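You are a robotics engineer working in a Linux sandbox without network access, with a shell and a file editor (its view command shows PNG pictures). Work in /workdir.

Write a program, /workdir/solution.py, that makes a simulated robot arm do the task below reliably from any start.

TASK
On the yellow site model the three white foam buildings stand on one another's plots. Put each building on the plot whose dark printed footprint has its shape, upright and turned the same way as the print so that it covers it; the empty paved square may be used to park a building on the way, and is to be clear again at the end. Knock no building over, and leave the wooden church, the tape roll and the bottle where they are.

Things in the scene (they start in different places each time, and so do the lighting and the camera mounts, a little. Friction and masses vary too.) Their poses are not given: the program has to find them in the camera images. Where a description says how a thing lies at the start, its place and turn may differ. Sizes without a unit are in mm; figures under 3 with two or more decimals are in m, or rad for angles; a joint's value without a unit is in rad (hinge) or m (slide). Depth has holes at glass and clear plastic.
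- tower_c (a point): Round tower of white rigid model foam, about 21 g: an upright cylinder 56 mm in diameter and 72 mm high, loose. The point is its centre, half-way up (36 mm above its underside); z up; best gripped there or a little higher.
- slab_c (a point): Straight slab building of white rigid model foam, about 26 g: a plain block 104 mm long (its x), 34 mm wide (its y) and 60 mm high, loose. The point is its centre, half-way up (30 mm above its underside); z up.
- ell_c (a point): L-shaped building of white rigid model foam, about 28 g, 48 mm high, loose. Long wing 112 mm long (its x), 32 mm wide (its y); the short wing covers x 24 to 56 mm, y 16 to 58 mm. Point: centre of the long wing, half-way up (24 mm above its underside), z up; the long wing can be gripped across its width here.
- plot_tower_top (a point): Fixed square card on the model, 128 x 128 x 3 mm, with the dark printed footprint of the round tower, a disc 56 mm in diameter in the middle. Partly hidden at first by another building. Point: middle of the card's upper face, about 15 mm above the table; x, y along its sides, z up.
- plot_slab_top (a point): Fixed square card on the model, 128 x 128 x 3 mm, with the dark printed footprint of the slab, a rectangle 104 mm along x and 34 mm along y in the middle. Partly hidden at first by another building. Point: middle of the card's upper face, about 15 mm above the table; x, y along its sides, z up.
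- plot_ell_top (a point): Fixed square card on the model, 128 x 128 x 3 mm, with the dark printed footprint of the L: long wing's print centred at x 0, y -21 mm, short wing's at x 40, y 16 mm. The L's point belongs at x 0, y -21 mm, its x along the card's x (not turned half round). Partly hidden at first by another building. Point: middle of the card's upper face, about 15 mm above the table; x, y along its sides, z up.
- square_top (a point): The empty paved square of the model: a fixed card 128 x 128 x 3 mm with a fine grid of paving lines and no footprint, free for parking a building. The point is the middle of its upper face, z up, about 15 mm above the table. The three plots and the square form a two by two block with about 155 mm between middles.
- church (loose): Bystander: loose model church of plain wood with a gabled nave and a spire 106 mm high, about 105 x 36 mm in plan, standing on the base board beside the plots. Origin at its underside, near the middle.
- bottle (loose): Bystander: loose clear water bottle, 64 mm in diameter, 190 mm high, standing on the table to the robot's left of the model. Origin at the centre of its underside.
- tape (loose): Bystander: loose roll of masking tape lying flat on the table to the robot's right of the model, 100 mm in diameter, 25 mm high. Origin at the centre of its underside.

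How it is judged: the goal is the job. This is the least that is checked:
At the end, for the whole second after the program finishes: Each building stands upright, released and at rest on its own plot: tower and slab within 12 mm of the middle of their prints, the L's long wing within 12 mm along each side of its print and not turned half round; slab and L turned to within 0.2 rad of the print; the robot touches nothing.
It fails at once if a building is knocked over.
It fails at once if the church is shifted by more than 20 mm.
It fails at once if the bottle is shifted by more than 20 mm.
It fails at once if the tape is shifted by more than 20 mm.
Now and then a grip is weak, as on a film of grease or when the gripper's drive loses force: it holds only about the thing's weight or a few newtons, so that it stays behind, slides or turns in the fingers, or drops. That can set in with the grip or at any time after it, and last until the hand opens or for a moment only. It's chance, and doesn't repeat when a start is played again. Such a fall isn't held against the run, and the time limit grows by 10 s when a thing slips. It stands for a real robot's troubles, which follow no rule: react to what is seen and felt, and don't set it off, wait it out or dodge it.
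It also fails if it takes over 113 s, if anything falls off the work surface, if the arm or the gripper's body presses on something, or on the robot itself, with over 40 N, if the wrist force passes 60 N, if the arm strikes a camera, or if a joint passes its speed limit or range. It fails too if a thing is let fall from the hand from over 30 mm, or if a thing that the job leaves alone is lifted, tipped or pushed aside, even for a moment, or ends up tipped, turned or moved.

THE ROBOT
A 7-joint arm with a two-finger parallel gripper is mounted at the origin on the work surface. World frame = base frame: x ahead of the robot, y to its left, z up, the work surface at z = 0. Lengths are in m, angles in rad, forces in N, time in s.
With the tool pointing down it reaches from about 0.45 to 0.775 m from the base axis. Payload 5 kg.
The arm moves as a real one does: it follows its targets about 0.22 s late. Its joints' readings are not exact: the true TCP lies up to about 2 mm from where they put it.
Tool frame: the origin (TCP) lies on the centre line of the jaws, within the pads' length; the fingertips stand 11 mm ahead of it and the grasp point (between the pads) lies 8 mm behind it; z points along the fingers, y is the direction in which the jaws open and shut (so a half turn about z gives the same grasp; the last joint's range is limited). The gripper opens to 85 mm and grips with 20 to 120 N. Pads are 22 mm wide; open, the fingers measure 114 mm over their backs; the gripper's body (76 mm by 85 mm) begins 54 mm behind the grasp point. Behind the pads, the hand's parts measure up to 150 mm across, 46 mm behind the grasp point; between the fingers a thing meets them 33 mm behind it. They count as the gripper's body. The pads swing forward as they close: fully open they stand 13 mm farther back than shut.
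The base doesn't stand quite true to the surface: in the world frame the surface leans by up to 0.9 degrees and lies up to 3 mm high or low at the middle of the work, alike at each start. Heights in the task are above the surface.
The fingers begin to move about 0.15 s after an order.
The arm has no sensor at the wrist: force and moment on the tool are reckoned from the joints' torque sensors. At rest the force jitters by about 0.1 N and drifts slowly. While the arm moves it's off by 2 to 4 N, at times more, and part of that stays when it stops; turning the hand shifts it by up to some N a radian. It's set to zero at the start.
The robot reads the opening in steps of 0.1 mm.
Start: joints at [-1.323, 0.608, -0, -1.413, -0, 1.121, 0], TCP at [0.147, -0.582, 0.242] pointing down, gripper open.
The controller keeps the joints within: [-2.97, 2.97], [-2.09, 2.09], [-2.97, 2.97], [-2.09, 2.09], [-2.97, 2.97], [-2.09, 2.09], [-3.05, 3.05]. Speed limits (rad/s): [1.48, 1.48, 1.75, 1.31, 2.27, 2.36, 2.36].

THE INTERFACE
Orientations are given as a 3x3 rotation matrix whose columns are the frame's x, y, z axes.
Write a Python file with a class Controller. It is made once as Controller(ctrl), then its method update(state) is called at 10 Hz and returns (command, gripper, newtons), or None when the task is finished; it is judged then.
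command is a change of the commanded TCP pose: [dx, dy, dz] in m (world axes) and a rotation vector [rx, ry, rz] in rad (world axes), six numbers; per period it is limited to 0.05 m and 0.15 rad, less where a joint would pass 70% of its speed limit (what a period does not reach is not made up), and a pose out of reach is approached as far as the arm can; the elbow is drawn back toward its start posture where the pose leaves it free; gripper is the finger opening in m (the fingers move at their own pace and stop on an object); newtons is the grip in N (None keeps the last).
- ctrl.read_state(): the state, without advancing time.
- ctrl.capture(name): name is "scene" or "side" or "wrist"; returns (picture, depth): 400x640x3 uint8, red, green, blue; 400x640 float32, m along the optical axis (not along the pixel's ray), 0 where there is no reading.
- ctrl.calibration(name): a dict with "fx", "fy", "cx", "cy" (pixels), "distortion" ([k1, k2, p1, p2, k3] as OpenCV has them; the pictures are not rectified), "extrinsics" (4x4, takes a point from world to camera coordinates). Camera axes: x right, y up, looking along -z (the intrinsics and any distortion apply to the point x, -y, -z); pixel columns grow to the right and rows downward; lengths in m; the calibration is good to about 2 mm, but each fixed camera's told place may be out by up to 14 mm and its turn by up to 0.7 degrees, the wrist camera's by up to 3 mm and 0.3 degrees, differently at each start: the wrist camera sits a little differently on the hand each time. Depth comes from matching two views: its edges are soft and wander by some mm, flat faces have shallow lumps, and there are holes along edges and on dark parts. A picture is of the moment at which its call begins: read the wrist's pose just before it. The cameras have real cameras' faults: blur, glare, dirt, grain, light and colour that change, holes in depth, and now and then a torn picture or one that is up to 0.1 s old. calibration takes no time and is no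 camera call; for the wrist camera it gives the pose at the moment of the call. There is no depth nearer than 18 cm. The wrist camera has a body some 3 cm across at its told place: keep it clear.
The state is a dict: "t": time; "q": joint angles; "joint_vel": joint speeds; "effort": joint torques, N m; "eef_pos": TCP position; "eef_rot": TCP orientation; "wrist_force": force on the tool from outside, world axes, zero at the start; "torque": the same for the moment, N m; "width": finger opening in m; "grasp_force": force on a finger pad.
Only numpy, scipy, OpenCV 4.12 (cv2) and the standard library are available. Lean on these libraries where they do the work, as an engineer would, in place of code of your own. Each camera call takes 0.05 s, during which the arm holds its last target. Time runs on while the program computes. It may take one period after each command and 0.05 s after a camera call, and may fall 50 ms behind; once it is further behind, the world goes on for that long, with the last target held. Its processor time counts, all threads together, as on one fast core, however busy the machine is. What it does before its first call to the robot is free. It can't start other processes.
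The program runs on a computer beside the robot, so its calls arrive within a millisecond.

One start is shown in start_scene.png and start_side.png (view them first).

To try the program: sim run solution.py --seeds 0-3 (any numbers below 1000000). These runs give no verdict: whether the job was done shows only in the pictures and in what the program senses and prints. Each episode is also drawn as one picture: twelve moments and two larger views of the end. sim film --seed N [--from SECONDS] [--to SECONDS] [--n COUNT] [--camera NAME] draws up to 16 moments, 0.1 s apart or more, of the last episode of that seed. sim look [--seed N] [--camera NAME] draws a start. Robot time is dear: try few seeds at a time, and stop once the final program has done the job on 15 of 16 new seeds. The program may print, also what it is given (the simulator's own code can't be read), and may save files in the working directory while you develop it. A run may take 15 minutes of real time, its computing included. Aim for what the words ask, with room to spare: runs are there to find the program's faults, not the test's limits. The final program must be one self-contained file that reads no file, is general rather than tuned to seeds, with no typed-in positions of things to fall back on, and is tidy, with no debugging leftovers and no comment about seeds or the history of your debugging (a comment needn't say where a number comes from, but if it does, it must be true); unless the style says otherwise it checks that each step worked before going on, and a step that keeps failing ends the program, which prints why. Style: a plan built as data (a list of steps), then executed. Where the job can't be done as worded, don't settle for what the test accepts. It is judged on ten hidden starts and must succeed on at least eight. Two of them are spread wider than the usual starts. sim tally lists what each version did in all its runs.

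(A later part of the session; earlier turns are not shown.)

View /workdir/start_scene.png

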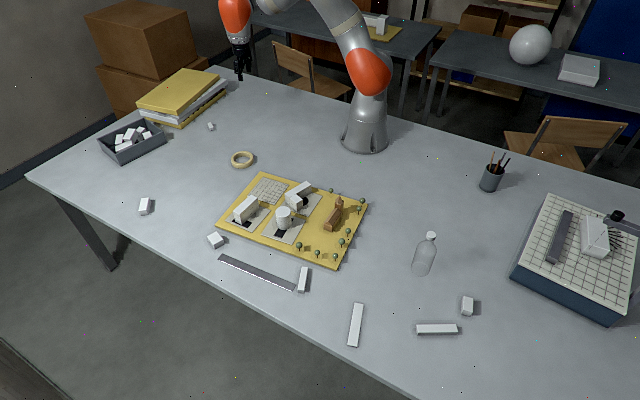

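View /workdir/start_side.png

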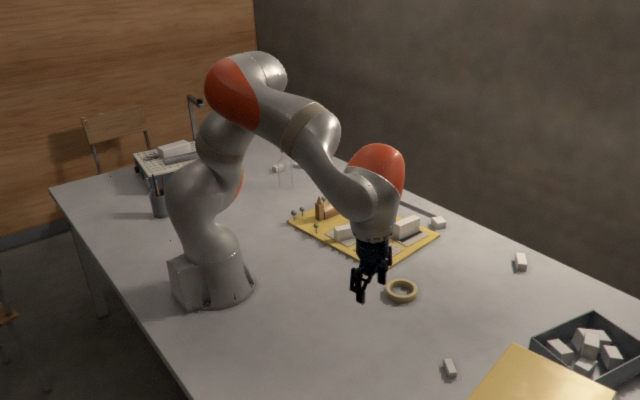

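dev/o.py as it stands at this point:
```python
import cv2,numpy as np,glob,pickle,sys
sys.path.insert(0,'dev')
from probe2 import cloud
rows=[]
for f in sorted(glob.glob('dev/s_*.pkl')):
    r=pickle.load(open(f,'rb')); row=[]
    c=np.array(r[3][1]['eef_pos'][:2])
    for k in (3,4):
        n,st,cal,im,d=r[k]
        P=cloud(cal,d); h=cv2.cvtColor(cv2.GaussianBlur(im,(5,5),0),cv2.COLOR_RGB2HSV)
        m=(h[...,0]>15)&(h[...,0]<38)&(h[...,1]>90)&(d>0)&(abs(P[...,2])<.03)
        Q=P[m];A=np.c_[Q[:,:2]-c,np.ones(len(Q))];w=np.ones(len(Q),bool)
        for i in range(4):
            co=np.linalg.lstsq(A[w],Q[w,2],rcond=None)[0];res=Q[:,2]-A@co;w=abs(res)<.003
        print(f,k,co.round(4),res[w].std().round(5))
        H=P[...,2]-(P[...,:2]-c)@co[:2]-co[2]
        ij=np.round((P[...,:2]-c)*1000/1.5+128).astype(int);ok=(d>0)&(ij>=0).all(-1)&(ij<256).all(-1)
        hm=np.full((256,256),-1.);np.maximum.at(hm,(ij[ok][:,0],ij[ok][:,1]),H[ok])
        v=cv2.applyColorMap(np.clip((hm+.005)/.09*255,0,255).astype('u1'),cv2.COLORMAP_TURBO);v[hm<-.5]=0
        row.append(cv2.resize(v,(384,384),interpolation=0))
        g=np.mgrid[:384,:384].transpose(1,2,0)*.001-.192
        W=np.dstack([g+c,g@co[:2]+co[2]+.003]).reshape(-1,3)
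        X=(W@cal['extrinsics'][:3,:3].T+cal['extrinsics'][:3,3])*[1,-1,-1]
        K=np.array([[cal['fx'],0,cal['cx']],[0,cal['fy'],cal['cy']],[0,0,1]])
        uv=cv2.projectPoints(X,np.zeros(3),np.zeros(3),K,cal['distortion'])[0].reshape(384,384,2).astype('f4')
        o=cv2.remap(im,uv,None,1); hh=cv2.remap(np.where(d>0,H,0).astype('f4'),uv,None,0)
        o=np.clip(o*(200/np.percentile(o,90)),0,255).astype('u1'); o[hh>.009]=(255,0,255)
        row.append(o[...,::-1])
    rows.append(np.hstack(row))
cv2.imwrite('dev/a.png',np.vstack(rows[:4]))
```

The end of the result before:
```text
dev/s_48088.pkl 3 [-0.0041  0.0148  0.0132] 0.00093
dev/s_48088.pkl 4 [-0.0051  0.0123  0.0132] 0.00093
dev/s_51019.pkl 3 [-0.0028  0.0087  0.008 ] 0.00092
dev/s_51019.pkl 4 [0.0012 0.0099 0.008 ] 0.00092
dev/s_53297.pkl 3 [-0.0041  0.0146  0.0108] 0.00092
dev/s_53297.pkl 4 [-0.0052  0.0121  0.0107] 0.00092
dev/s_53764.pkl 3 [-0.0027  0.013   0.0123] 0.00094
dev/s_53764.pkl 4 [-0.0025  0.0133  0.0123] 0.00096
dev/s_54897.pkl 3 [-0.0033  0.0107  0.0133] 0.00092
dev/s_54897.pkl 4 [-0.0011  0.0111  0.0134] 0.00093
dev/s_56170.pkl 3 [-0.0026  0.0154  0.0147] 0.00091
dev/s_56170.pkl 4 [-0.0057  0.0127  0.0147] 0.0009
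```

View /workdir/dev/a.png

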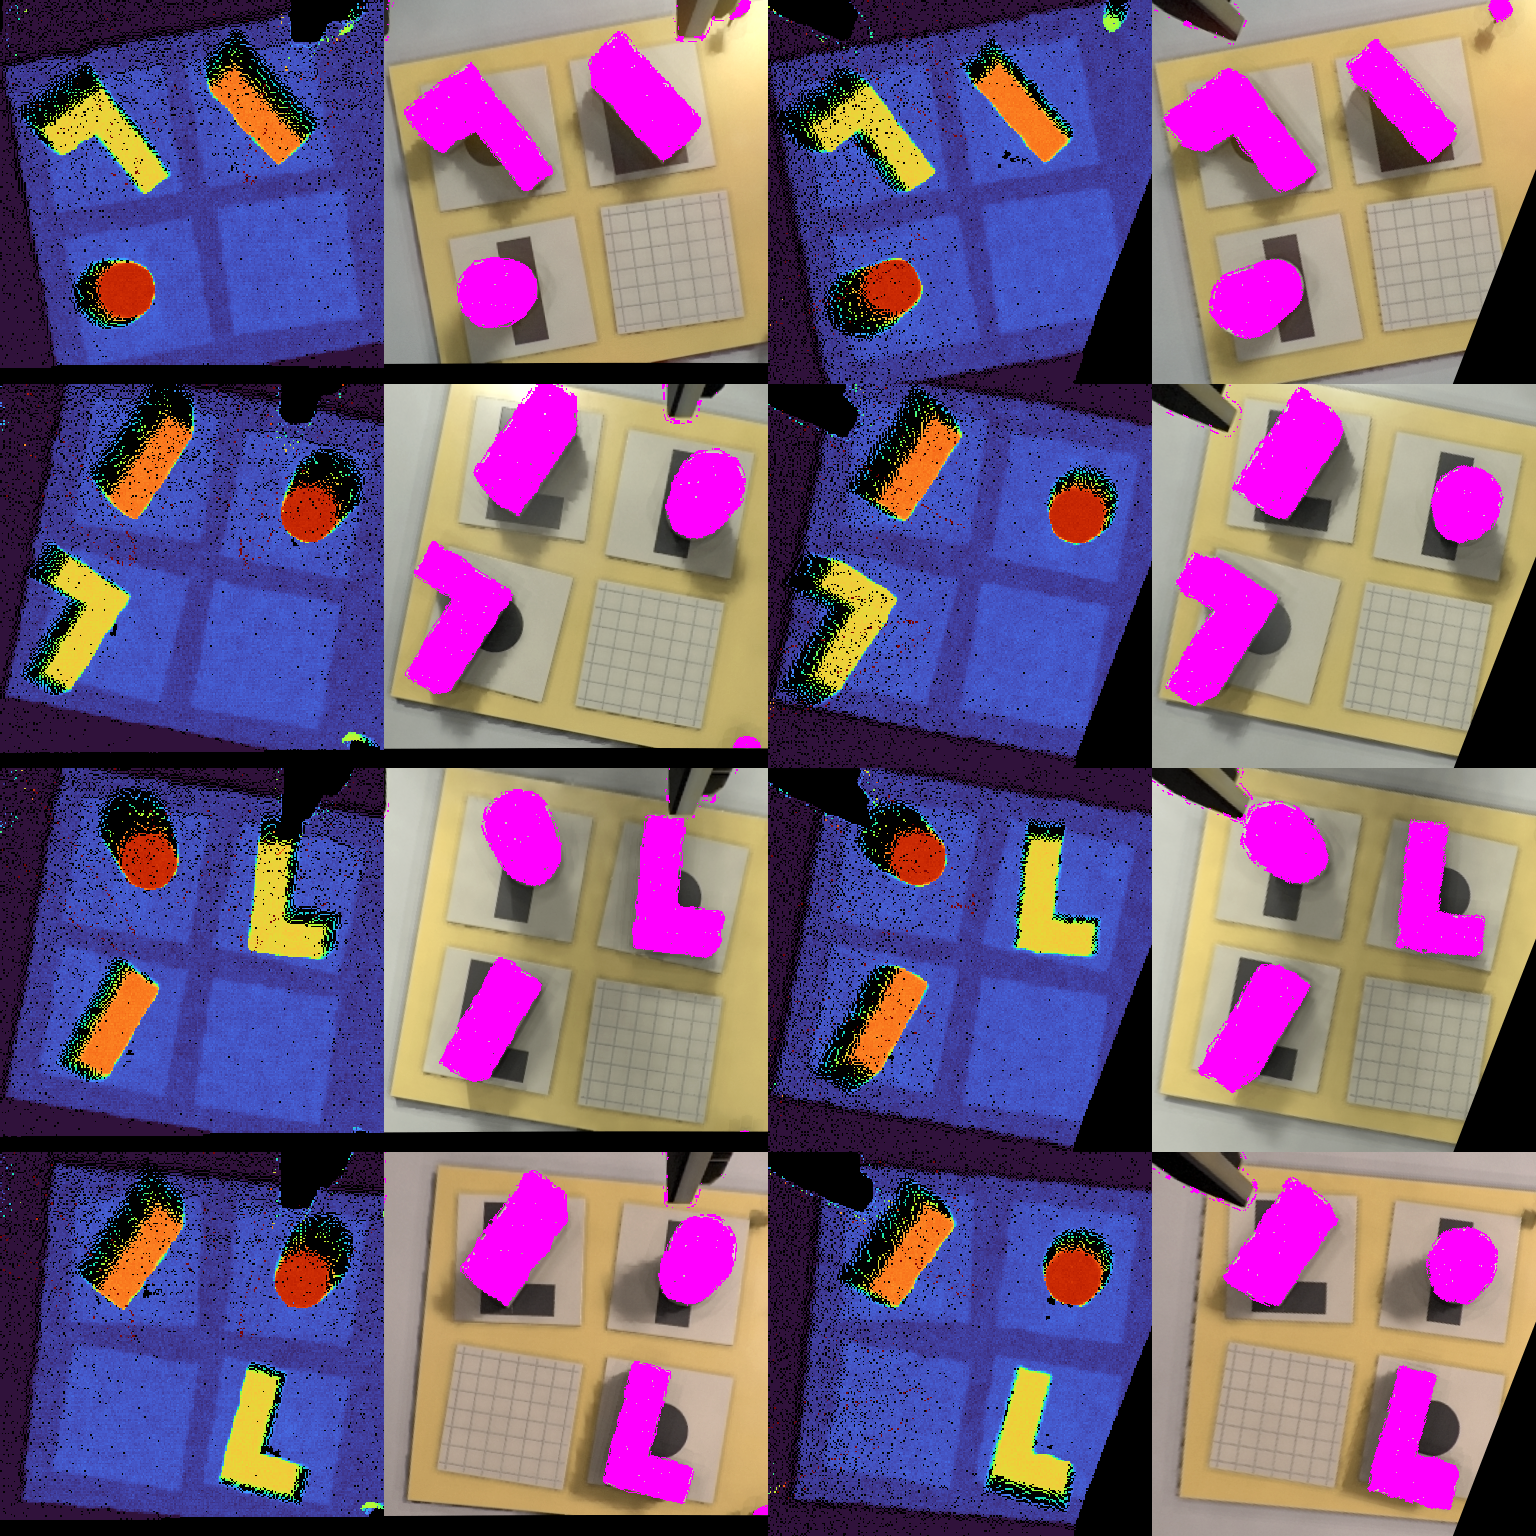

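```bash
cd /workdir; cat > solution.py <<'E'
"""Put three foam buildings on the plots that carry their footprints.

The wrist camera surveys the model from above, the moves are written down as a list of steps,
and each step is executed and then checked with a fresh look.

Planar poses are (x, y, yaw) and hand poses (x, y, z, yaw), both in the site frame: the world
frame, tilted and raised so that the cards' upper faces lie in z = 0.
"""
from dataclasses import dataclass
from itertools import product

import cv2
import numpy as np
from scipy import ndimage
from scipy.optimize import least_squares, linear_sum_assignment
from scipy.spatial.transform import Rotation

cv2.setNumThreads(1)

PERIOD = 0.1
CARD_THICKNESS = 0.003
CARD_PITCH = 0.155
CARD_LEVEL = 0.015          # nominal height of the cards above the table

FULL_OPENING = 0.085
GRIP_FORCE = 25.0
GRIP_DEPTH = 0.021          # grasp point below the roof
TCP_AHEAD = 0.008           # TCP ahead of the grasp point
WRIST_RANGE = 2.75          # usable turn of the last joint, either way

LOOK_HEIGHT = 0.35
HOVER_HEIGHT = 0.125
CARRY_HEIGHTS = (0.015, 0.055, 0.085, 0.12)     # the lowest with a clear way is taken
CLEARANCE = 0.012

PLACE_TOLERANCE = 0.005, 0.07
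PARK_TOLERANCE = 0.015, np.pi
ATTEMPTS = 5


class StepFailed(Exception):
    """An attempt at a step did not work; the message says why."""


# ---------------------------------------------------------------------------------- geometry

def wrap(angle, period=2 * np.pi):
    return (angle + period / 2) % period - period / 2


def turned(points, yaw):
    c, s = np.cos(yaw), np.sin(yaw)
    x, y = np.moveaxis(np.asarray(points, float), -1, 0)
    return np.stack([c * x - s * y, s * x + c * y], -1)


def placed(points, pose):
    return turned(points, pose[2]) + pose[:2]


def transformed(matrix, points):
    return points @ matrix[:3, :3].T + matrix[:3, 3]


def rigid(rotation, translation):
    matrix = np.eye(4)
    matrix[:3, :3], matrix[:3, 3] = rotation, translation
    return matrix


class Outline:
    """A plane figure: a disc, or a union of boxes given as (centre x, centre y, size x, size y)."""

    def __init__(self, boxes=(), radius=None):
        self.boxes, self.radius = np.array(boxes), radius
        lattice = np.mgrid[-0.09:0.09:0.003, -0.09:0.09:0.003].reshape(2, -1).T + 0.0002
        distance = self.distance(lattice)
        self.area = np.count_nonzero(distance < 0) * 0.003 ** 2
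        self.centroid = lattice[distance < 0].mean(0)
        near = lattice[(distance > 0) & (distance <= 0.003)]
        slope = np.stack([self.distance(near + d) - self.distance(near - d) for d in 1e-5 * np.eye(2)], -1)
        self.normals = slope / np.linalg.norm(slope, axis=1, keepdims=True)
        self.rim = near - self.normals * self.distance(near)[:, None]

    def distance(self, points, pose=(0.0, 0.0, 0.0)):
        """Signed distance of points from the figure at a pose, negative inside."""
        local = turned(points - np.asarray(pose[:2]), -pose[2])
        if self.radius:
            return np.hypot(local[..., 0], local[..., 1]) - self.radius
        result = np.inf
        for x, y, length, width in self.boxes:
            dx, dy = abs(local[..., 0] - x) - length / 2, abs(local[..., 1] - y) - width / 2
            outside = np.hypot(np.maximum(dx, 0), np.maximum(dy, 0))
            result = np.minimum(result, outside + np.minimum(np.maximum(dx, dy), 0))
        return result


@dataclass(frozen=True)
class Building:
    """A building, described in the frame of its own card, so that its goal is the card's pose."""
    outline: Outline
    height: float
    grip_point: tuple
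    grip_width: float
    turns: int              # quarter turns that look different; 1 for a round one

    def turn_error(self, angle):
        return 0.0 if self.turns == 1 else wrap(angle, self.turns * np.pi / 2)


BUILDINGS = {
    "tower": Building(Outline(radius=0.028), 0.072, (0.0, 0.0), 0.056, 1),
    "slab": Building(Outline([(0, 0, 0.104, 0.034)]), 0.060, (0.0, 0.0), 0.034, 2),
    "ell": Building(Outline([(0, -0.021, 0.112, 0.032), (0.040, 0, 0.032, 0.074)]),
                    0.048, (0.0, -0.021), 0.032, 4),
}
CARD = Outline([(0, 0, 0.128, 0.128)])
SQUARE = "square"


class Grid:
    """A square raster of the site plane."""

    def __init__(self, centre, half_size, step):
        axis = np.arange(-half_size, half_size + step / 2, step)
        self.step = step
        self.points = np.stack(np.meshgrid(axis, axis, indexing="ij"), -1) + centre
        self.shape = self.points.shape[:2]

    def index(self, points):
        cells = np.rint((points - self.points[0, 0]) / self.step).astype(int)
        return tuple(np.moveaxis(np.clip(cells, 0, self.shape[0] - 1), -1, 0))


# -------------------------------------------------------------------------------- perception

class Camera:
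    """One camera's lens model."""

    def __init__(self, ctrl, name):
        self.ctrl, self.name = ctrl, name
        told = ctrl.calibration(name)
        self.matrix = np.array([[told["fx"], 0, told["cx"]], [0, told["fy"], told["cy"]], [0, 0, 1]])
        self.distortion = np.asarray(told["distortion"], float)
        self.maps = cv2.initUndistortRectifyMap(self.matrix, self.distortion, None, self.matrix,
                                                (640, 400), cv2.CV_32FC1)
        rows, columns = np.mgrid[:400, :640]
        self.rays = np.dstack([(columns - told["cx"]) / told["fx"], (told["cy"] - rows) / told["fy"],
                               -np.ones(rows.shape)]).astype(np.float32)
        self.correction = np.eye(4)     # of the told pose, in the camera's own frame

    def grab(self):
        """Rectified picture and depth, and the told camera-to-world pose."""
        pose = np.linalg.inv(self.ctrl.calibration(self.name)["extrinsics"])
        picture, depth = self.ctrl.capture(self.name)
        return (cv2.remap(picture, *self.maps, cv2.INTER_LINEAR),
                cv2.remap(depth, *self.maps, cv2.INTER_NEAREST), pose)

    def pixels(self, points):
        """Pixel (column, row) of points in the camera's frame."""
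        plane = points[..., :2] / points[..., 2:] * (-1, 1)
        return (plane * self.matrix.diagonal()[:2] + self.matrix[:2, 2]).astype(np.float32)


class View:
    """One picture with depth, and what can be measured in it."""

    def __init__(self, camera):
        self.camera = camera
        picture, depth, self.told_pose = camera.grab()
        holes = (depth <= 0).astype(np.uint8)
        _, labels = cv2.connectedComponents(cv2.morphologyEx(holes, cv2.MORPH_OPEN, np.ones((7, 7))))
        fingers = np.isin(labels, labels[-10:]) & (labels > 0)
        self.valid = cv2.dilate(fingers.astype(np.uint8), np.ones((13, 13))) == 0
        nearest = ndimage.distance_transform_edt(holes, return_distances=False, return_indices=True)
        self.local_points = camera.rays * cv2.medianBlur(depth[tuple(nearest)], 3)[..., None]
        colour = cv2.GaussianBlur(cv2.medianBlur(picture, 3).astype(np.float32), (0, 0), 0.7) + 4
        self.brightness = np.log(colour.mean(2))
        self.yellowness = np.log(colour[..., :2].mean(2) / colour[..., 2])

    def locate(self, site):
        """Express the view in a site frame (site to world)."""
        self.pose = np.linalg.inv(site) @ self.told_pose @ self.camera.correction
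        self.points = transformed(self.pose.astype(np.float32), self.local_points)
        self.height = np.ascontiguousarray(self.points[..., 2])

    def board_pixels(self):
        """The largest yellow patch that lies low and within the arm's reach."""
        reach = np.hypot(self.points[..., 0], self.points[..., 1])
        low = self.valid & (abs(self.height) < 0.045) & (reach < 1.0) & (self.points[..., 0] > 0.2)
        if np.count_nonzero(low) < 2000:
            raise StepFailed(f"the {self.camera.name} camera does not see the table")
        yellow = low & (self.yellowness > np.percentile(self.yellowness[low], 25) + 0.28)
        joined = cv2.morphologyEx(yellow.astype(np.uint8), cv2.MORPH_CLOSE, np.ones((5, 5)))
        _, labels, stats, _ = cv2.connectedComponentsWithStats(joined)
        if stats[1:, cv2.CC_STAT_AREA].max(initial=0) < 1000:
            raise StepFailed(f"the {self.camera.name} camera does not see the yellow board")
        return yellow & (labels == 1 + stats[1:, cv2.CC_STAT_AREA].argmax())

    def board_pose(self):
        """The board's middle, and the direction of its short side away from the robot."""
        corners = cv2.boxPoints(cv2.minAreaRect(self.points[self.board_pixels()][:, :2].copy()))
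        side = min(corners[1] - corners[0], corners[2] - corners[1], key=np.linalg.norm)
        return np.r_[corners.mean(0), wrap(np.arctan2(side[1], side[0]), np.pi)]

    def level(self):
        """Fit the plane of the cards to the board; heights are measured from it afterwards."""
        board = self.board_pixels()
        points = self.points[board][::7].astype(float)
        design = np.c_[points[:, :2], np.ones(len(points))]
        inliers = abs(points[:, 2] - np.median(points[:, 2])) < 0.008
        for limit in (0.004, 0.0025, 0.002):
            plane = np.linalg.lstsq(design[inliers], points[inliers, 2], rcond=None)[0]
            inliers = abs(design @ plane - points[:, 2]) < limit
        self.plane = plane + (0, 0, CARD_THICKNESS)
        self.height = (self.points[..., 2] - self.lifted(self.points[..., :2], 0)[..., 2]).astype(np.float32)
        self.ground = cv2.erode((self.valid & (self.height < 0.005)).astype(np.uint8), np.ones((5, 5)))
        smooth = cv2.GaussianBlur(self.height, (0, 0), 1.2)
        on_card = (self.ground > 0) & (abs(smooth) < 0.001) & ~board
        if np.count_nonzero(on_card) < 1000:
            raise StepFailed("no cards are seen on the board")
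        yellow, grey = np.median(self.yellowness[board]), np.median(self.yellowness[on_card])
        by_colour = np.clip(0.5 + 1.5 * ((yellow + grey) / 2 - self.yellowness) / (yellow - grey), 0, 1)
        by_height = np.clip(1 + smooth / CARD_THICKNESS, 0, 1)
        self.cardness = np.where(smooth > -0.007, (by_colour + by_height) / 2, 0)

    def lifted(self, points, height):
        """Plane points as 3D points at a height above the cards."""
        z = points @ self.plane[:2] + self.plane[2] + height
        return np.concatenate([points, z[..., None]], -1)

    def sample(self, image, points, height=0.0):
        """An image's values at a 2D array of plane points; 0 outside the picture."""
        pixels = self.camera.pixels(transformed(np.linalg.inv(self.pose), self.lifted(points, height)))
        return cv2.remap(image.astype(np.float32, copy=False), pixels, None, cv2.INTER_LINEAR)

    def fit(self, outline, image, seen, pose, height=0.0):
        """Align an outline with an image that is 1 inside it and 0 outside.

        Returns the pose, the mean mismatch near the rim, and the share of the rim that is seen.
        """
        offsets = np.arange(-0.008, 0.0081, 0.002)[:, None, None]
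        image, seen = image.astype(np.float32), seen.astype(np.float32)
        for softness in (0.003, 0.0015):
            points = placed(outline.rim + offsets * outline.normals, pose)
            values, weights = self.sample(image, points, height), self.sample(seen, points, height)

            def mismatch(p):
                return (weights * (values - 0.5 + 0.5 * np.tanh(outline.distance(points, p) / softness))).ravel()

            pose = least_squares(lambda p: np.r_[mismatch(p), p - pose], pose, method="lm",
                                 x_scale=(1, 1, 20), ftol=1e-4, max_nfev=40).x
        return pose, abs(mismatch(pose)).sum() / max(weights.sum(), 1), weights.mean()

    def fit_card(self, pose):
        pose, mismatch, seen = self.fit(CARD, self.cardness, self.ground, pose)
        if mismatch > 0.3 or seen < 0.35:
            raise StepFailed("a card's edges are not seen clearly")
        return pose

    def find_cards(self, centre):
        """Poses of the four cards, each up to a quarter turn."""
        grid, patch = Grid(centre, 0.33, 0.003), Grid((0, 0), 0.105, 0.003)
        evidence = self.sample((self.cardness - 0.5) * self.ground, grid.points)
        yaws = np.arange(0, np.pi / 2, np.pi / 36)
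        scores = []
        for yaw in yaws:
            distance = CARD.distance(patch.points, (0, 0, yaw))
            kernel = np.where(abs(distance) < 0.012, -np.sign(distance), 0.3 * (distance < 0))
            scores.append(cv2.filter2D(evidence, -1, kernel, borderType=cv2.BORDER_CONSTANT))
        scores, cards = np.array(scores), []
        for _ in range(4):
            k, i, j = np.unravel_index(scores.argmax(), scores.shape)
            cards.append(self.fit_card(np.r_[grid.points[i, j], yaws[k]]))
            scores[:, np.linalg.norm(grid.points - grid.points[i, j], axis=-1) < 0.12] = -np.inf
        cards = np.array(cards)
        spread = np.linalg.norm(cards[:, :2] - cards[:, :2].mean(0), axis=1)
        if abs(spread - CARD_PITCH / np.sqrt(2)).max() > 0.03:
            raise StepFailed("the cards found do not form a two by two block")
        return cards

    def print_votes(self, building, card):
        """For each quarter turn, the share of the print's rim that is seen, less that seen to be absent."""
        outline, votes = building.outline, []
        across = outline.rim + np.array([-0.0035, 0.0035])[:, None, None] * outline.normals
        for turn in range(building.turns):
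            points = placed(across, card + (0, 0, turn * np.pi / 2))
            inside, outside = self.sample(self.brightness, points)
            seen = self.sample(self.ground, points).min(0) > 0.99
            votes.append(np.mean(seen * np.clip((outside - inside) / 0.08 - 1, -1, 1)))
        return np.array(votes)

    def find_building(self, name, centre):
        """A building's planar pose and the height of its underside, from its flat roof."""
        building = BUILDINGS[name]
        outline, grid = building.outline, Grid(centre, 0.27, 0.002)
        roof = self.valid & (abs(self.height - building.height + 0.001) < 0.0055)
        plan = (self.sample(roof, grid.points, building.height) > 0.5).astype(np.uint8)
        _, labels, stats, _ = cv2.connectedComponentsWithStats(cv2.morphologyEx(plan, cv2.MORPH_OPEN, np.ones((7, 7))))
        shares = stats[:, cv2.CC_STAT_AREA] * grid.step ** 2 / outline.area
        fits = []
        for label in np.flatnonzero((shares > 0.6) & (shares < 1.4)):
            points = grid.points[labels == label]
            level = np.median(self.sample(self.height, points[None], building.height))
            guesses = [np.r_[points.mean(0) - turned(outline.centroid, yaw), yaw]
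                       for yaw in np.arange(0, 2 * np.pi, np.pi / 24)]
            guess = min(guesses, key=lambda p: np.maximum(outline.distance(points[::3], p), 0).sum())
            face = np.clip((0.007 - abs(self.height - level)) / 0.004, 0, 1)
            pose, mismatch, seen = self.fit(outline, face, self.valid, guess, level)
            if mismatch < 0.25 and seen > 0.7:
                fits.append((mismatch, pose, level - building.height))
        if not fits:
            raise StepFailed(f"the {name} is not seen standing upright")
        return min(fits, key=lambda fit: fit[0])[1:]

    def bystanders(self, poses):
        """Points of everything that stands up from the model, but for the buildings."""
        points = self.points[self.valid & (self.height > 0.006) & (self.height < 0.25)]
        eye = self.pose[:3, 3]
        for name, pose in poses.items():
            for z in np.linspace(0, BUILDINGS[name].height, 6):
                crossing = eye + (points - eye) * ((z - eye[2]) / (points[:, 2:] - eye[2]))
                points = points[BUILDINGS[name].outline.distance(crossing[:, :2], pose) > 0.009]
        return points


def mount_correction(views, cards):
    """The small shift and turn of the wrist camera with which two views agree on the cards."""
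    local = [transformed(np.linalg.inv(view.pose), view.lifted(poses[:, :2], 0))
             for view, poses in zip(views, cards)]

    def correction(x):
        return rigid(Rotation.from_rotvec(x[:3]).as_matrix(), x[3:])

    def disagreement(x):
        first, second = (transformed(view.pose @ correction(x), points) for view, points in zip(views, local))
        return np.r_[(first - second).ravel() / 0.0005, x[:3] / 0.004, x[3:] / 0.002]

    return correction(least_squares(disagreement, np.zeros(6)).x)


# ------------------------------------------------------------------------------ path planning

def opening_for(building):
    return min(building.grip_width + 0.028, FULL_OPENING)


def hand_parts(opening):
    """Rims of boxes that enclose the hand, each with its underside's height over the grasp point."""
    sizes = ((0.024, opening + 0.030, -0.019), (0.040, opening + 0.066, 0.024),
             (0.040, 0.136, 0.046), (0.078, 0.088, 0.054))
    unit = np.linspace(-0.5, 0.5, 13)
    rim = np.array([p for u in unit for p in ((u, -0.5), (u, 0.5), (-0.5, u), (0.5, u))])
    return [(rim * (x, y), underside) for x, y, underside in sizes]


class Obstacles:
    """A height map of all that must not be touched while one building is moved."""

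    def __init__(self, centre, bystanders, others):
        self.grid = Grid(centre, 0.32, 0.002)
        self.heights = np.zeros(self.grid.shape)
        np.maximum.at(self.heights, self.grid.index(bystanders[:, :2]), bystanders[:, 2])
        for name, pose in others.items():
            self.heights[BUILDINGS[name].outline.distance(self.grid.points, pose) < 0.001] = BUILDINGS[name].height
        self.distances = {}

    def gap(self, parts, poses, z):
        """Least sideways gap, for each planar pose, of parts whose origin is at height z."""
        gaps = []
        for rim, underside in parts:
            level = max(round(z + underside - 0.005, 3), 0.005)
            if level not in self.distances:
                free = (self.heights < level).astype(np.uint8)
                self.distances[level] = cv2.distanceTransform(free, cv2.DIST_L2, 5) * self.grid.step
            points = turned(rim, poses[:, 2:]) + poses[:, None, :2]
            gaps.append(self.distances[level][self.grid.index(points)].min(1))
        return np.min(gaps, 0)


@dataclass
class Route:
    """How a building is carried: the hand's planar poses from grasp to release, and how high."""
    hand: np.ndarray
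    lift: float


def plan_route(building, start, goal, obstacles):
    """The lowest clear way from start to goal, and the grasp for it."""
    travel = goal[:2] - start[:2]
    grip_z = building.height - GRIP_DEPTH
    if building.turns == 1:
        # Jaws along the way: pads ahead and behind keep a sliding tower from tipping.
        across = np.arctan2(travel[1], travel[0]) + np.pi / 2
        options = [(across + skew, 0.0, 2 * abs(skew)) for skew in np.arange(-3, 4) * np.pi / 7]
    else:
        turn = building.turn_error(goal[2] - start[2])
        other = turn - np.sign(turn) * building.turns * np.pi / 2
        options = [(start[2], t, abs(t)) for t in (turn, other) if abs(t) < 4.2]
    share = np.linspace(0, 1, 41)
    bow = np.sin(np.pi * share)[:, None] * turned((0, 1), np.arctan2(travel[1], travel[0]))
    timings = [np.clip((share - a) / (b - a), 0, 1) for a, b in ((0, 1), (0.25, 0.75), (0, 0.5), (0.5, 1))]
    open_hand, shut_hand = hand_parts(opening_for(building)), hand_parts(building.grip_width)
    load = [(building.outline.rim[::2], 0.0)]
    for lift in CARRY_HEIGHTS:
        routes = []
        for (yaw, turn, cost), swerve, timing in product(options, (0, -0.02, 0.02, -0.04, 0.04), timings):
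            if turn == 0 and timing is not timings[0]:
                continue
            body = np.c_[start[:2] + share[:, None] * travel + swerve * bow, yaw + turn * timing]
            hand = np.c_[body[:, :2] + turned(building.grip_point, body[:, 2]), body[:, 2]]
            wrist = hand[:, 2] - np.arctan2(hand[:, 1], hand[:, 0])
            middle = (wrist.max() + wrist.min()) / 2
            hand[:, 2] += wrap(middle, np.pi) - middle
            wrist_turn = abs(wrist + wrap(middle, np.pi) - middle).max()
            end_gap = obstacles.gap(open_hand, hand[[0, -1]], grip_z).min()
            gaps = np.minimum(obstacles.gap(shut_hand, hand, grip_z + lift), obstacles.gap(load, body, lift))
            needed = max(min(CLEARANCE, gaps[0] - 0.002, gaps[-1] - 0.002), 0.004)
            if wrist_turn < WRIST_RANGE and end_gap > 0.003 and gaps.min() >= needed:
                cost += 15 * abs(swerve) + 0.3 * (timing is not timings[0])
                cost -= 100 * (min(gaps.min(), 0.025) + min(end_gap, 0.015))
                routes.append((cost, Route(hand, lift)))
        if routes:
            return min(routes, key=lambda route: route[0])[1]
    raise StepFailed("there is no room for the hand")


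# ------------------------------------------------------------------------------------ the arm

class Arm:
    """Motions as generators that yield one command per period."""

    def __init__(self, ctrl):
        self.ctrl = ctrl
        self.site = rigid(np.eye(3), (0, 0, CARD_LEVEL))
        self.opening = FULL_OPENING
        self.state = ctrl.read_state()
        self.commanded = self.measured()
        self.target = np.r_[self.position(), np.arctan2(self.commanded[1, 0], self.commanded[0, 0])]

    def measured(self):
        return rigid(self.state["eef_rot"], self.state["eef_pos"])

    def position(self):
        return transformed(np.linalg.inv(self.site), np.asarray(self.state["eef_pos"]))

    def force(self):
        return np.array(self.state["wrist_force"])

    def tick(self, target=None):
        """Command a hand pose (or the last one again) for one period."""
        if target is not None:
            self.target = np.array(target, float)
        pointing_down = Rotation.from_euler("xz", (np.pi, self.target[3])).as_matrix()
        pose = self.site @ rigid(pointing_down, self.target[:3])
        command = self.difference(pose, self.commanded)
        self.commanded = pose
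        yield command, self.opening, GRIP_FORCE

    @staticmethod
    def difference(to, start):
        return np.r_[to[:3, 3] - start[:3, 3], Rotation.from_matrix(to[:3, :3] @ start[:3, :3].T).as_rotvec()]

    def follow(self, poses, speed=0.28, turn_rate=1.25, ramp=0.35, stop=None):
        """Pass through hand poses, easing in and out. Returns False if stop() ended the move early."""
        poses = np.vstack([self.target, poses])
        steps = np.diff(poses, axis=0)
        durations = np.maximum(np.linalg.norm(steps[:, :3], axis=1) / speed, abs(steps[:, 3]) / turn_rate)
        knots = np.r_[0, np.cumsum(durations + 1e-9)]
        count = int(np.ceil((knots[-1] + min(ramp, knots[-1])) / PERIOD))
        times = (np.arange(count) + 0.5) * PERIOD
        progress = np.cumsum(np.minimum(np.minimum(times, times[::-1]), ramp))
        for moment in progress / progress[-1] * knots[-1]:
            yield from self.tick([np.interp(moment, knots, column) for column in poses.T])
            if stop and stop():
                return False
        return True

    def settle(self, tolerance):
        """Wait until the arm has arrived, making up for any part of the way that it has lost."""
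        for _ in range(40):
            error = self.difference(self.commanded, self.measured())
            if np.linalg.norm(error[:3]) + 0.06 * np.linalg.norm(error[3:]) < tolerance:
                return
            if abs(np.asarray(self.state["joint_vel"])).max() < 0.004:
                self.commanded = self.measured()
                yield from self.tick()
                yield from self.tick()
            yield from self.tick()
        raise StepFailed("the arm does not reach its target")

    def wait(self, seconds):
        for _ in range(round(seconds / PERIOD)):
            yield from self.tick()

    def at_height(self, z):
        return np.r_[self.target[:2], z, self.target[3]]

    def set_fingers(self, opening):
        """Open or close, and wait until the fingers stand still."""
        self.opening = opening
        yield from self.wait(0.3)
        for _ in range(20):
            before = self.state["width"]
            yield from self.tick()
            if abs(self.state["width"] - before) < 0.0004:
                return


# ------------------------------------------------------------------------------------ the job

@dataclass(frozen=True)
class Step:
    action: str
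    arguments: tuple = ()

    def __str__(self):
        return " ".join((self.action,) + self.arguments)


class Controller:
    def __init__(self, ctrl):
        self.cameras = {name: Camera(ctrl, name) for name in ("scene", "side", "wrist")}
        self.arm = Arm(ctrl)
        self.board = None       # planar pose of the base board
        self.block = None       # planar pose of the block of cards
        self.cards = {}         # building's name or SQUARE -> planar pose of its card
        self.poses = {}         # building's name -> planar pose
        self.undersides = {}    # building's name -> height of its underside
        self.bystanders = None
        self.view = None        # the last look, while nothing has been moved since
        self.plan = [Step("find_board"), Step("survey"), Step("plan_moves")]
        self.program = self.execute()

    def update(self, state):
        self.arm.state = state
        return next(self.program, None)

    def execute(self):
        """Run the plan; a step is tried again when it fails, and ends the program if it keeps failing."""
        while self.plan:
            step = self.plan.pop(0)
            for attempt in range(ATTEMPTS):
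                try:
                    yield from getattr(self, step.action)(attempt, *step.arguments)
                    print(f"{self.arm.state['t']:5.1f} s  {step}: done")
                    break
                except StepFailed as failure:
                    print(f"{self.arm.state['t']:5.1f} s  {step}: {failure}")
                    self.view = None
            else:
                print(f"Giving up: '{step}' failed {ATTEMPTS} times.")
                return

    # Steps

    def find_board(self, attempt):
        view = View(self.cameras["side" if attempt % 2 else "scene"])
        view.locate(self.arm.site)
        yield from self.arm.tick()
        self.board = view.board_pose()

    def survey(self, attempt):
        """From two views: the site's plane, the camera's mount, the cards, their prints, the bystanders."""
        arm, camera = self.arm, self.cameras["wrist"]
        first = yield from self.view_from(self.board, LOOK_HEIGHT + 0.02 + 0.015 * attempt)
        self.board = first.board_pose()
        cards = first.find_cards(self.board[:2])
        self.block = np.r_[cards[:, :2].mean(0), self.board[2]]
        second = yield from self.view_from(self.block + (0, 0, np.pi / 2 * (-1) ** (attempt + 1)), LOOK_HEIGHT)
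        views = first, second
        camera.correction = camera.correction @ mount_correction(
            views, (cards, np.array([second.fit_card(card) for card in cards])))
        for view in views:
            view.locate(arm.site)
            view.level()
        plane, middle = (first.plane + second.plane) / 2, self.block[:2]
        tilt = Rotation.from_rotvec((plane[1], -plane[0], 0)).as_matrix()
        arm.site = arm.site @ rigid(tilt, np.r_[middle, plane @ np.r_[middle, 1]] - tilt @ np.r_[middle, 0])
        arm.target[:3] = arm.position()
        for view in views:
            view.locate(arm.site)
            view.level()
        self.read_prints(views, [np.mean([view.fit_card(card) for view in views], 0) for card in cards])
        self.find_buildings(second)
        self.bystanders = np.vstack([view.bystanders(self.poses) for view in views])

    def plan_moves(self, attempt):
        """Append the moves that bring every building home, parking one where they block each other."""
        yield from self.look(attempt)
        standing = {name: self.card_under(name) for name in BUILDINGS}
        waiting = [name for name in BUILDINGS if not self.stands_on(name, name)]
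        while waiting:
            free = [name for name in waiting if all(standing[other] != name for other in BUILDINGS if other != name)]
            if free:
                name = card = free[0]
                waiting.remove(name)
            else:
                # Parking the one farthest from home leaves only moves between neighbouring cards.
                name = max(waiting, key=lambda n: np.linalg.norm(self.poses[n][:2] - self.cards[n][:2]))
                card = SQUARE
            standing[name] = card
            self.plan.append(Step("move", (name, card)))
        self.plan.append(Step("inspect"))
        print("Plan:", "; ".join(map(str, self.plan)))

    def move(self, attempt, name, card):
        """Put a building on a card, and see that it stands there."""
        yield from self.look(attempt)
        if not self.stands_on(name, card):
            yield from self.transfer(name, card)
            yield from self.look(attempt)
        if not self.stands_on(name, card):
            raise StepFailed("it stands %.0f mm and %.2f rad off" % tuple(self.offset(name, card) * (1000, 1)))

    def inspect(self, attempt):
        """See that all buildings are still home, and put back any that is not."""
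        for name in BUILDINGS:
            yield from self.move(attempt, name, name)
        for name in BUILDINGS:
            print("%s: %.1f mm and %.3f rad from its print" % (name, *self.offset(name, name) * (1000, 1)))

    # Looking

    def view_from(self, pose, height):
        """Rise, swing round the base to above a planar pose, and take a view."""
        arm = self.arm
        arm.opening = FULL_OPENING
        ends = np.array([arm.target, (*pose[:2], height, pose[2])])
        polar = np.c_[np.hypot(ends[:, 0], ends[:, 1]), np.arctan2(ends[:, 1], ends[:, 0]), ends[:, 2:]]
        radius, bearing, z, yaw = np.linspace(*polar, 12).T
        yield from arm.follow(np.c_[radius * np.cos(bearing), radius * np.sin(bearing), z, yaw], speed=0.33)
        yield from arm.settle(0.001)
        yield from arm.wait(0.1)
        view = View(self.cameras["wrist"])
        view.locate(arm.site)
        view.level()
        return view

    def look(self, attempt):
        """Find the buildings anew unless the last look still holds; retries look from other sides."""
        if self.view is None:
            yaws = self.block[2] + np.pi / 2 * np.arange(-1, 2)
            yaw = yaws[(abs(yaws - self.arm.target[3]).argmin() + attempt // 2) % 3]
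            self.find_buildings((yield from self.view_from(np.r_[self.block[:2], yaw], LOOK_HEIGHT)))

    def find_buildings(self, view):
        for name in BUILDINGS:
            self.poses[name], self.undersides[name] = view.find_building(name, self.block[:2])
        self.view = view

    def read_prints(self, views, cards):
        """Name the cards by the parts of their prints that can be seen."""
        votes = [[sum(view.print_votes(building, card) for view in views) for card in cards]
                 for building in BUILDINGS.values()]
        scores = np.array([[vote.max() for vote in row] for row in votes] + [[0.0] * 4])
        _, chosen = linear_sum_assignment(scores, maximize=True)
        if scores[range(4), chosen].sum() <= 0:
            raise StepFailed("the prints cannot be told apart")
        self.cards = {name: cards[k] for name, k in zip([*BUILDINGS, SQUARE], chosen)}
        for name, row, k in zip(BUILDINGS, votes, chosen):
            self.cards[name] = cards[k] + (0, 0, row[k].argmax() * np.pi / 2)

    def confirm_print(self, name):
        """Check the uncovered print of a building, and take its turn from it."""
        card = self.view.fit_card(self.cards[name])
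        votes = self.view.print_votes(BUILDINGS[name], card)
        if votes.max() < 0.3:
            raise StepFailed(f"the {name}'s print is not seen on its plot")
        self.cards[name] = card + (0, 0, votes.argmax() * np.pi / 2)

    def card_under(self, name):
        return min(self.cards, key=lambda card: np.linalg.norm(self.cards[card][:2] - self.poses[name][:2]))

    def offset(self, name, card):
        """How far a building's grip point and turn are from where they belong on a card."""
        building, pose, goal = BUILDINGS[name], self.poses[name], self.cards[card]
        shift = placed(building.grip_point, pose) - placed(building.grip_point, goal)
        return np.array([np.linalg.norm(shift), abs(building.turn_error(pose[2] - goal[2]))])

    def stands_on(self, name, card):
        if card == SQUARE:
            return np.linalg.norm(self.poses[name][:2] - self.cards[card][:2]) < PARK_TOLERANCE[0]
        return bool(np.all(self.offset(name, card) < PLACE_TOLERANCE))

    # Handling

    def goal_for(self, name, card):
        building, start = BUILDINGS[name], self.poses[name]
        if card == SQUARE:
            # Square to the card, and as nearly as can be half-way through the turn it has to make.
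            half_way = start[2] + building.turn_error(self.cards[name][2] - start[2]) / 2
            return np.r_[self.cards[card][:2], half_way + wrap(self.cards[card][2] - half_way, np.pi / 2)]
        if np.linalg.norm(start[:2] - self.cards[card][:2]) > 0.12:
            self.confirm_print(name)
        return self.cards[card]

    def transfer(self, name, card):
        arm, building = self.arm, BUILDINGS[name]
        others = {other: pose for other, pose in self.poses.items() if other != name}
        route = plan_route(building, self.poses[name], self.goal_for(name, card),
                           Obstacles(self.block[:2], self.bystanders, others))
        seated = building.height - GRIP_DEPTH - TCP_AHEAD       # TCP height with the building on a card
        self.view = None
        try:
            yield from self.grasp(building, route.hand[0], seated)
            yield from self.carry(building, np.insert(route.hand, 2, seated + route.lift, axis=1))
            yield from self.set_down(seated)
        except StepFailed:
            yield from self.release(building)
            raise
        yield from self.release(building)

    def grasp(self, building, hand, z):
        arm = self.arm
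        arm.opening = opening_for(building)
        yield from arm.follow([np.insert(hand, 2, HOVER_HEIGHT)])
        yield from arm.settle(0.004)
        rest = arm.force()
        if not (yield from arm.follow([arm.at_height(z)], speed=0.11,
                                      stop=lambda: np.linalg.norm(arm.force() - rest) > 15)):
            yield from arm.follow([arm.at_height(HOVER_HEIGHT)])
            raise StepFailed("the fingers met something on the way down")
        yield from arm.settle(0.001)
        yield from arm.set_fingers(0.0)
        if abs(arm.state["width"] - building.grip_width) > 0.005:
            raise StepFailed(f"the fingers closed to {1000 * arm.state['width']:.0f} mm")

    def carry(self, building, path):
        arm = self.arm
        self.watch()
        yield from arm.follow(path[:1], speed=0.05, ramp=0.2, stop=self.watch)
        yield from arm.settle(0.003)
        yield from arm.follow(path, speed=0.11, turn_rate=1.1, stop=self.watch)
        yield from arm.settle(0.001)

    def watch(self):
        return False

    def set_down(self, z):
        """Lower the building until it is felt to stand."""
        arm = self.arm
        rest = arm.force()
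        yield from arm.follow([arm.at_height(z - 0.003)], speed=0.015, ramp=0.1,
                              stop=lambda: arm.force()[2] - rest[2] > 5)
        yield from arm.tick(arm.at_height(arm.position()[2]))

    def release(self, building):
        arm = self.arm
        yield from arm.set_fingers(opening_for(building))
        yield from arm.follow([arm.at_height(HOVER_HEIGHT)], speed=0.2)
E
cat > dev/off.py <<'E'
import sys,glob,pickle,time,numpy as np,cv2
sys.path.insert(0,'.')
import solution as S
np.set_printoptions(precision=4,suppress=True,linewidth=160)
class Fake:
    def __init__(s,r): s.r=r; s.k={'scene':0,'side':1,'wrist':2}
    def calibration(s,n): return s.r[s.k[n]][2]
    def capture(s,n): return s.r[s.k[n]][3:5]
site=S.rigid(np.eye(3),(0,0,.015))
of=S.View.fit
def fit(s,o,*a,**k):
    r=of(s,o,*a,**k); Q.append((round(r[1],2),round(float(r[2]),2))); return r
S.View.fit=fit
for f in sorted(glob.glob('dev/s_*.pkl')):
    c=Fake(pickle.load(open(f,'rb'))); print(f)
    for n in('scene','side'):
        v=S.View(S.Camera(c,n));v.locate(site)
        try: print(n,v.board_pose())
        except S.StepFailed as e: print(e)
    cam=S.Camera(c,'wrist');V=[];C=[]
    for k in (2,4):
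        Q=[]
        c.k['wrist']=k;t=time.time();v=S.View(cam);v.locate(site);v.level();t1=time.time();b=v.board_pose()
        cards=v.find_cards(b[:2]) if k==2 else np.array([v.fit_card(x) for x in cards]);t2=time.time()
        B={n:v.find_building(n,cards[:,:2].mean(0)) for n in S.BUILDINGS};t3=time.time()
        print(b,np.round([t1-t,t2-t1,t3-t2],2),[(float(a),b) for a,b in Q]);V.append(v);C.append(cards)
    print('before',((C[0]-C[1])*1000).round(1).tolist())
    cam.correction=S.mount_correction(V,C);print(cam.correction[:3,3],S.Rotation.from_matrix(cam.correction[:3,:3]).as_rotvec())
    for v in V: v.locate(site);v.level()
    C=[np.array([v.fit_card(x) for x in cards]) for v in V];print('after',((C[0]-C[1])*1000).round(1).tolist(),V[0].plane,V[1].plane)
    for n,b in S.BUILDINGS.items():
        a,a2=[v.find_building(n,cards[:,:2].mean(0)) for v in V]
        print(n,a[0],((a[0]-a2[0])*1000).round(1),round(a[1]*1e3,1),[round(float(sum(v.print_votes(b,x) for v in V).max()),2) for x in C[0]])
E
OMP_NUM_THREADS=1 python3 dev/off.py
```

```text
dev/s_48088.pkl
scene [0.4801 0.1742 0.1845]
side [0.4789 0.1641 0.1664]
[0.4761 0.181  0.171 ] [0.07 0.14 0.07] [(0.05, 1.0), (0.06, 0.88), (0.07, 0.89), (0.07, 0.78), (0.06, 1.0), (0.08, 1.0), (0.08, 1.0)]
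[0.4784 0.1557 0.1724] [0.08 0.05 0.08] [(0.03, 0.81), (0.05, 0.88), (0.05, 0.92), (0.06, 0.78), (0.08, 1.0), (0.08, 1.0), (0.07, 1.0)]
before [[2.1, 3.2, 1.3], [2.3, 3.1, -2.3], [2.2, 3.0, -0.1], [2.3, 2.9, 0.9]]
[0.0016 0.0003 0.0001] [ 0.0015 -0.0034 -0.0009]
after [[-0.1, 0.2, -0.3], [0.1, 0.1, -2.6], [0.0, -0.0, 0.3], [0.1, -0.1, 2.4]] [-0.0032  0.0121  0.0014] [-0.001   0.0127  0.0005]
tower [0.5787 0.0259 1.4399] [   2.     0.1 1439.9] -0.1 [-1.77, 0.08, -0.07, 0.16]
slab [0.4052 0.1543 3.8916] [   0.6    0.4 3165.5] -0.3 [-1.99, 1.24, -0.19, -0.15]
ell [0.4427 0.0058 3.8101] [ 1.1 -0.  16.7] -0.1 [-1.77, -0.59, 0.72, -0.14]
dev/s_51019.pkl
scene [ 0.508  -0.0745 -0.1799]
side [ 0.4204 -0.0329 -0.1911]
[ 0.5122 -0.0628 -0.175 ] [0.07 0.14 0.07] [(0.06, 1.0), (0.1, 1.0), (0.06, 0.69), (0.13, 0.84), (0.1, 1.0), (0.06, 1.0), (0.05, 1.0)]
[ 0.5013 -0.1304 -0.1797] [0.07 0.05 0.09] [(0.04, 0.95), (0.05, 1.0), (0.05, 0.71), (0.08, 0.76), (0.08, 1.0), (0.08, 1.0), (0.06, 1.0)]
before [[-2.7, 0.9, -5.1], [-2.6, 0.3, -3.7], [-2.5, 1.0, 3.6], [-2.2, 1.0, 0.6]]
[-0.0008  0.001   0.0003] [0.0017 0.001  0.0005]
after [[-0.2, 0.1, -4.4], [-0.1, -0.5, -2.7], [-0.0, 0.2, 3.5], [0.2, 0.2, 1.8]] [-0.001   0.0109 -0.0021] [ 0.001   0.0118 -0.0028]
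tower [ 0.4491 -0.0351  0.    ] [ 0.1 -0.5  0. ] 0.0 [-1.7, -0.24, 0.92, 0.05]
slab [ 0.4036 -0.1911  2.5543] [ 0.6  0.  -8. ] 0.1 [-1.99, 0.82, 0.03, 0.27]
ell [ 0.5586 -0.273   2.5791] [ 0.6 -0.3  0.1] -0.2 [-1.85, -0.33, -0.64, 0.71]
dev/s_53297.pkl
scene [ 0.5306  0.1486 -0.182 ]
side [ 0.4555  0.2036 -0.1428]
[ 0.5433  0.1568 -0.1626] [0.08 0.16 0.07] [(0.05, 1.0), (0.07, 0.88), (0.06, 0.9), (0.07, 0.87), (0.05, 1.0), (0.06, 1.0), (0.09, 1.0)]
[ 0.5313  0.0911 -0.1668] [0.07 0.05 0.08] [(0.04, 0.89), (0.05, 0.83), (0.05, 0.87), (0.03, 0.87), (0.08, 0.93), (0.06, 1.0), (0.09, 1.0)]
before [[1.8, -0.1, -3.1], [1.4, 0.2, -2.0], [1.6, 0.3, 7.2], [1.8, -0.2, -1.6]]
[ 0.0002 -0.001  -0.0003] [ 0.0005 -0.002  -0.0009]
after [[0.2, -0.2, -1.2], [-0.2, 0.2, -1.0], [-0.0, 0.2, 6.4], [0.1, -0.3, -1.4]] [-0.0042  0.0132 -0.    ] [-0.0028  0.012  -0.0006]
tower [0.4321 0.0256 4.1888] [   0.6   -0.2 4188.8] -0.2 [-1.65, 0.24, 0.03, 0.55]
slab [ 0.5935 -0.0036  5.7645] [   0.4   -0.1 3143. ] -0.2 [-1.97, 0.77, 0.15, -0.17]
ell [0.4708 0.1665 6.1672] [ 0.8 -0.2  8.8] -0.4 [-1.75, -0.3, 0.66, 0.0]
dev/s_53764.pkl
scene [ 0.5385  0.1814 -0.0784]
side [ 0.4469  0.1983 -0.0192]
[ 0.5464  0.1936 -0.084 ] [0.05 0.12 0.08] [(0.05, 1.0), (0.06, 0.99), (0.06, 0.8), (0.07, 0.83), (0.06, 1.0), (0.08, 1.0), (0.1, 1.0)]
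[ 0.5399  0.1347 -0.0933] [0.07 0.05 0.07] [(0.04, 1.0), (0.05, 1.0), (0.04, 0.58), (0.05, 0.74), (0.07, 1.0), (0.08, 1.0), (0.1, 1.0)]
before [[1.5, -2.4, 3.8], [1.6, -2.8, 0.0], [1.5, -2.8, -2.4], [1.9, -2.1, -1.9]]
[-0.0003 -0.002  -0.0006] [-0.0012 -0.0002 -0.0006]
after [[-0.1, 0.1, 5.3], [0.0, -0.3, -0.3], [-0.2, -0.3, -1.9], [0.3, 0.5, -4.0]] [-0.0041  0.0133  0.0011] [-0.0024  0.0122  0.0004]
tower [0.4701 0.2111 1.5708] [   0.     0.6 1570.8] -0.3 [-1.75, 0.0, 0.76, -0.13]
slab [0.4469 0.0516 5.6682] [  -1.4    1.2 3141.6] -0.1 [-2.0, 0.7, -0.28, 0.08]
ell [0.6216 0.1787 6.0203] [ 0.4 -0.4 -4.2] -0.4 [-1.77, -0.46, -0.06, 0.75]
dev/s_54897.pkl
scene [0.548  0.1288 0.1149]
side [ 0.4235  0.1278 -0.2656]
[0.539  0.1365 0.11  ] [0.07 0.16 0.08] [(0.07, 1.0), (0.06, 0.92), (0.14, 0.91), (0.06, 0.64), (0.08, 1.0), (0.13, 1.0), (0.07, 1.0)]
[0.5429 0.1049 0.1137] [0.08 0.05 0.08] [(0.05, 1.0), (0.04, 0.74), (0.08, 0.92), (0.06, 0.63), (0.08, 1.0), (0.1, 1.0), (0.07, 1.0)]
before [[0.7, 0.4, -5.3], [0.2, 0.3, -6.6], [0.4, 1.0, -3.6], [0.4, 0.5, 0.7]]
[ 0.0007 -0.0002 -0.    ] [0.0008 0.0002 0.0001]
after [[0.3, -0.2, -3.9], [-0.2, -0.2, -5.3], [-0.1, 0.5, -4.2], [0.0, -0.0, 1.8]] [-0.003   0.0116  0.0023] [-0.0008  0.0122  0.0011]
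tower [ 0.4857 -0.0311  1.1781] [  -0.5   -0.6 1178.1] -0.3 [-1.69, 0.06, 0.0, 0.81]
slab [0.6142 0.1389 0.0141] [ 0.8  0.2 -8.4] -0.3 [-2.0, 0.0, 0.91, 0.28]
ell [ 0.634  -0.0181  6.1454] [ 1.5 -0.3 12.3] -0.4 [-1.84, 1.07, -0.2, -0.06]
dev/s_56170.pkl
scene [ 0.56    0.0161 -0.1405]
side [ 0.4624  0.0463 -0.1321]
[ 0.5605  0.0233 -0.1354] [0.08 0.13 0.06] [(0.07, 0.98), (0.07, 0.89), (0.07, 0.9), (0.07, 0.86), (0.09, 1.0), (0.07, 1.0), (0.1, 1.0)]
[ 0.5508 -0.0375 -0.1413] [0.07 0.05 0.07] [(0.07, 0.99), (0.07, 0.75), (0.05, 0.92), (0.06, 0.76), (0.07, 0.88), (0.09, 1.0), (0.08, 1.0)]
before [[2.8, -0.6, -6.8], [2.9, 0.1, -1.1], [2.8, -0.2, 5.8], [2.7, -0.2, -3.7]]
[ 0.0008 -0.0015 -0.0005] [-0.0002 -0.0023 -0.0011]
after [[0.0, -0.4, -6.6], [0.2, 0.4, -1.0], [0.0, 0.0, 5.1], [-0.1, 0.0, -3.8]] [-0.0032  0.0138  0.0055] [-0.0031  0.012   0.0053]
tower [ 0.476  -0.1331 -0.    ] [1.8 1.  0. ] -0.5 [-1.62, 0.14, 0.0, 0.53]
slab [0.4916 0.0345 2.6611] [    0.3     0.4 -3128.2] -0.6 [-2.0, 1.06, 0.06, 0.01]
ell [ 0.6242 -0.0017  0.5842] [  0.9   0.4 -16.3] -0.5 [-1.67, -0.41, 1.04, -0.14]
```

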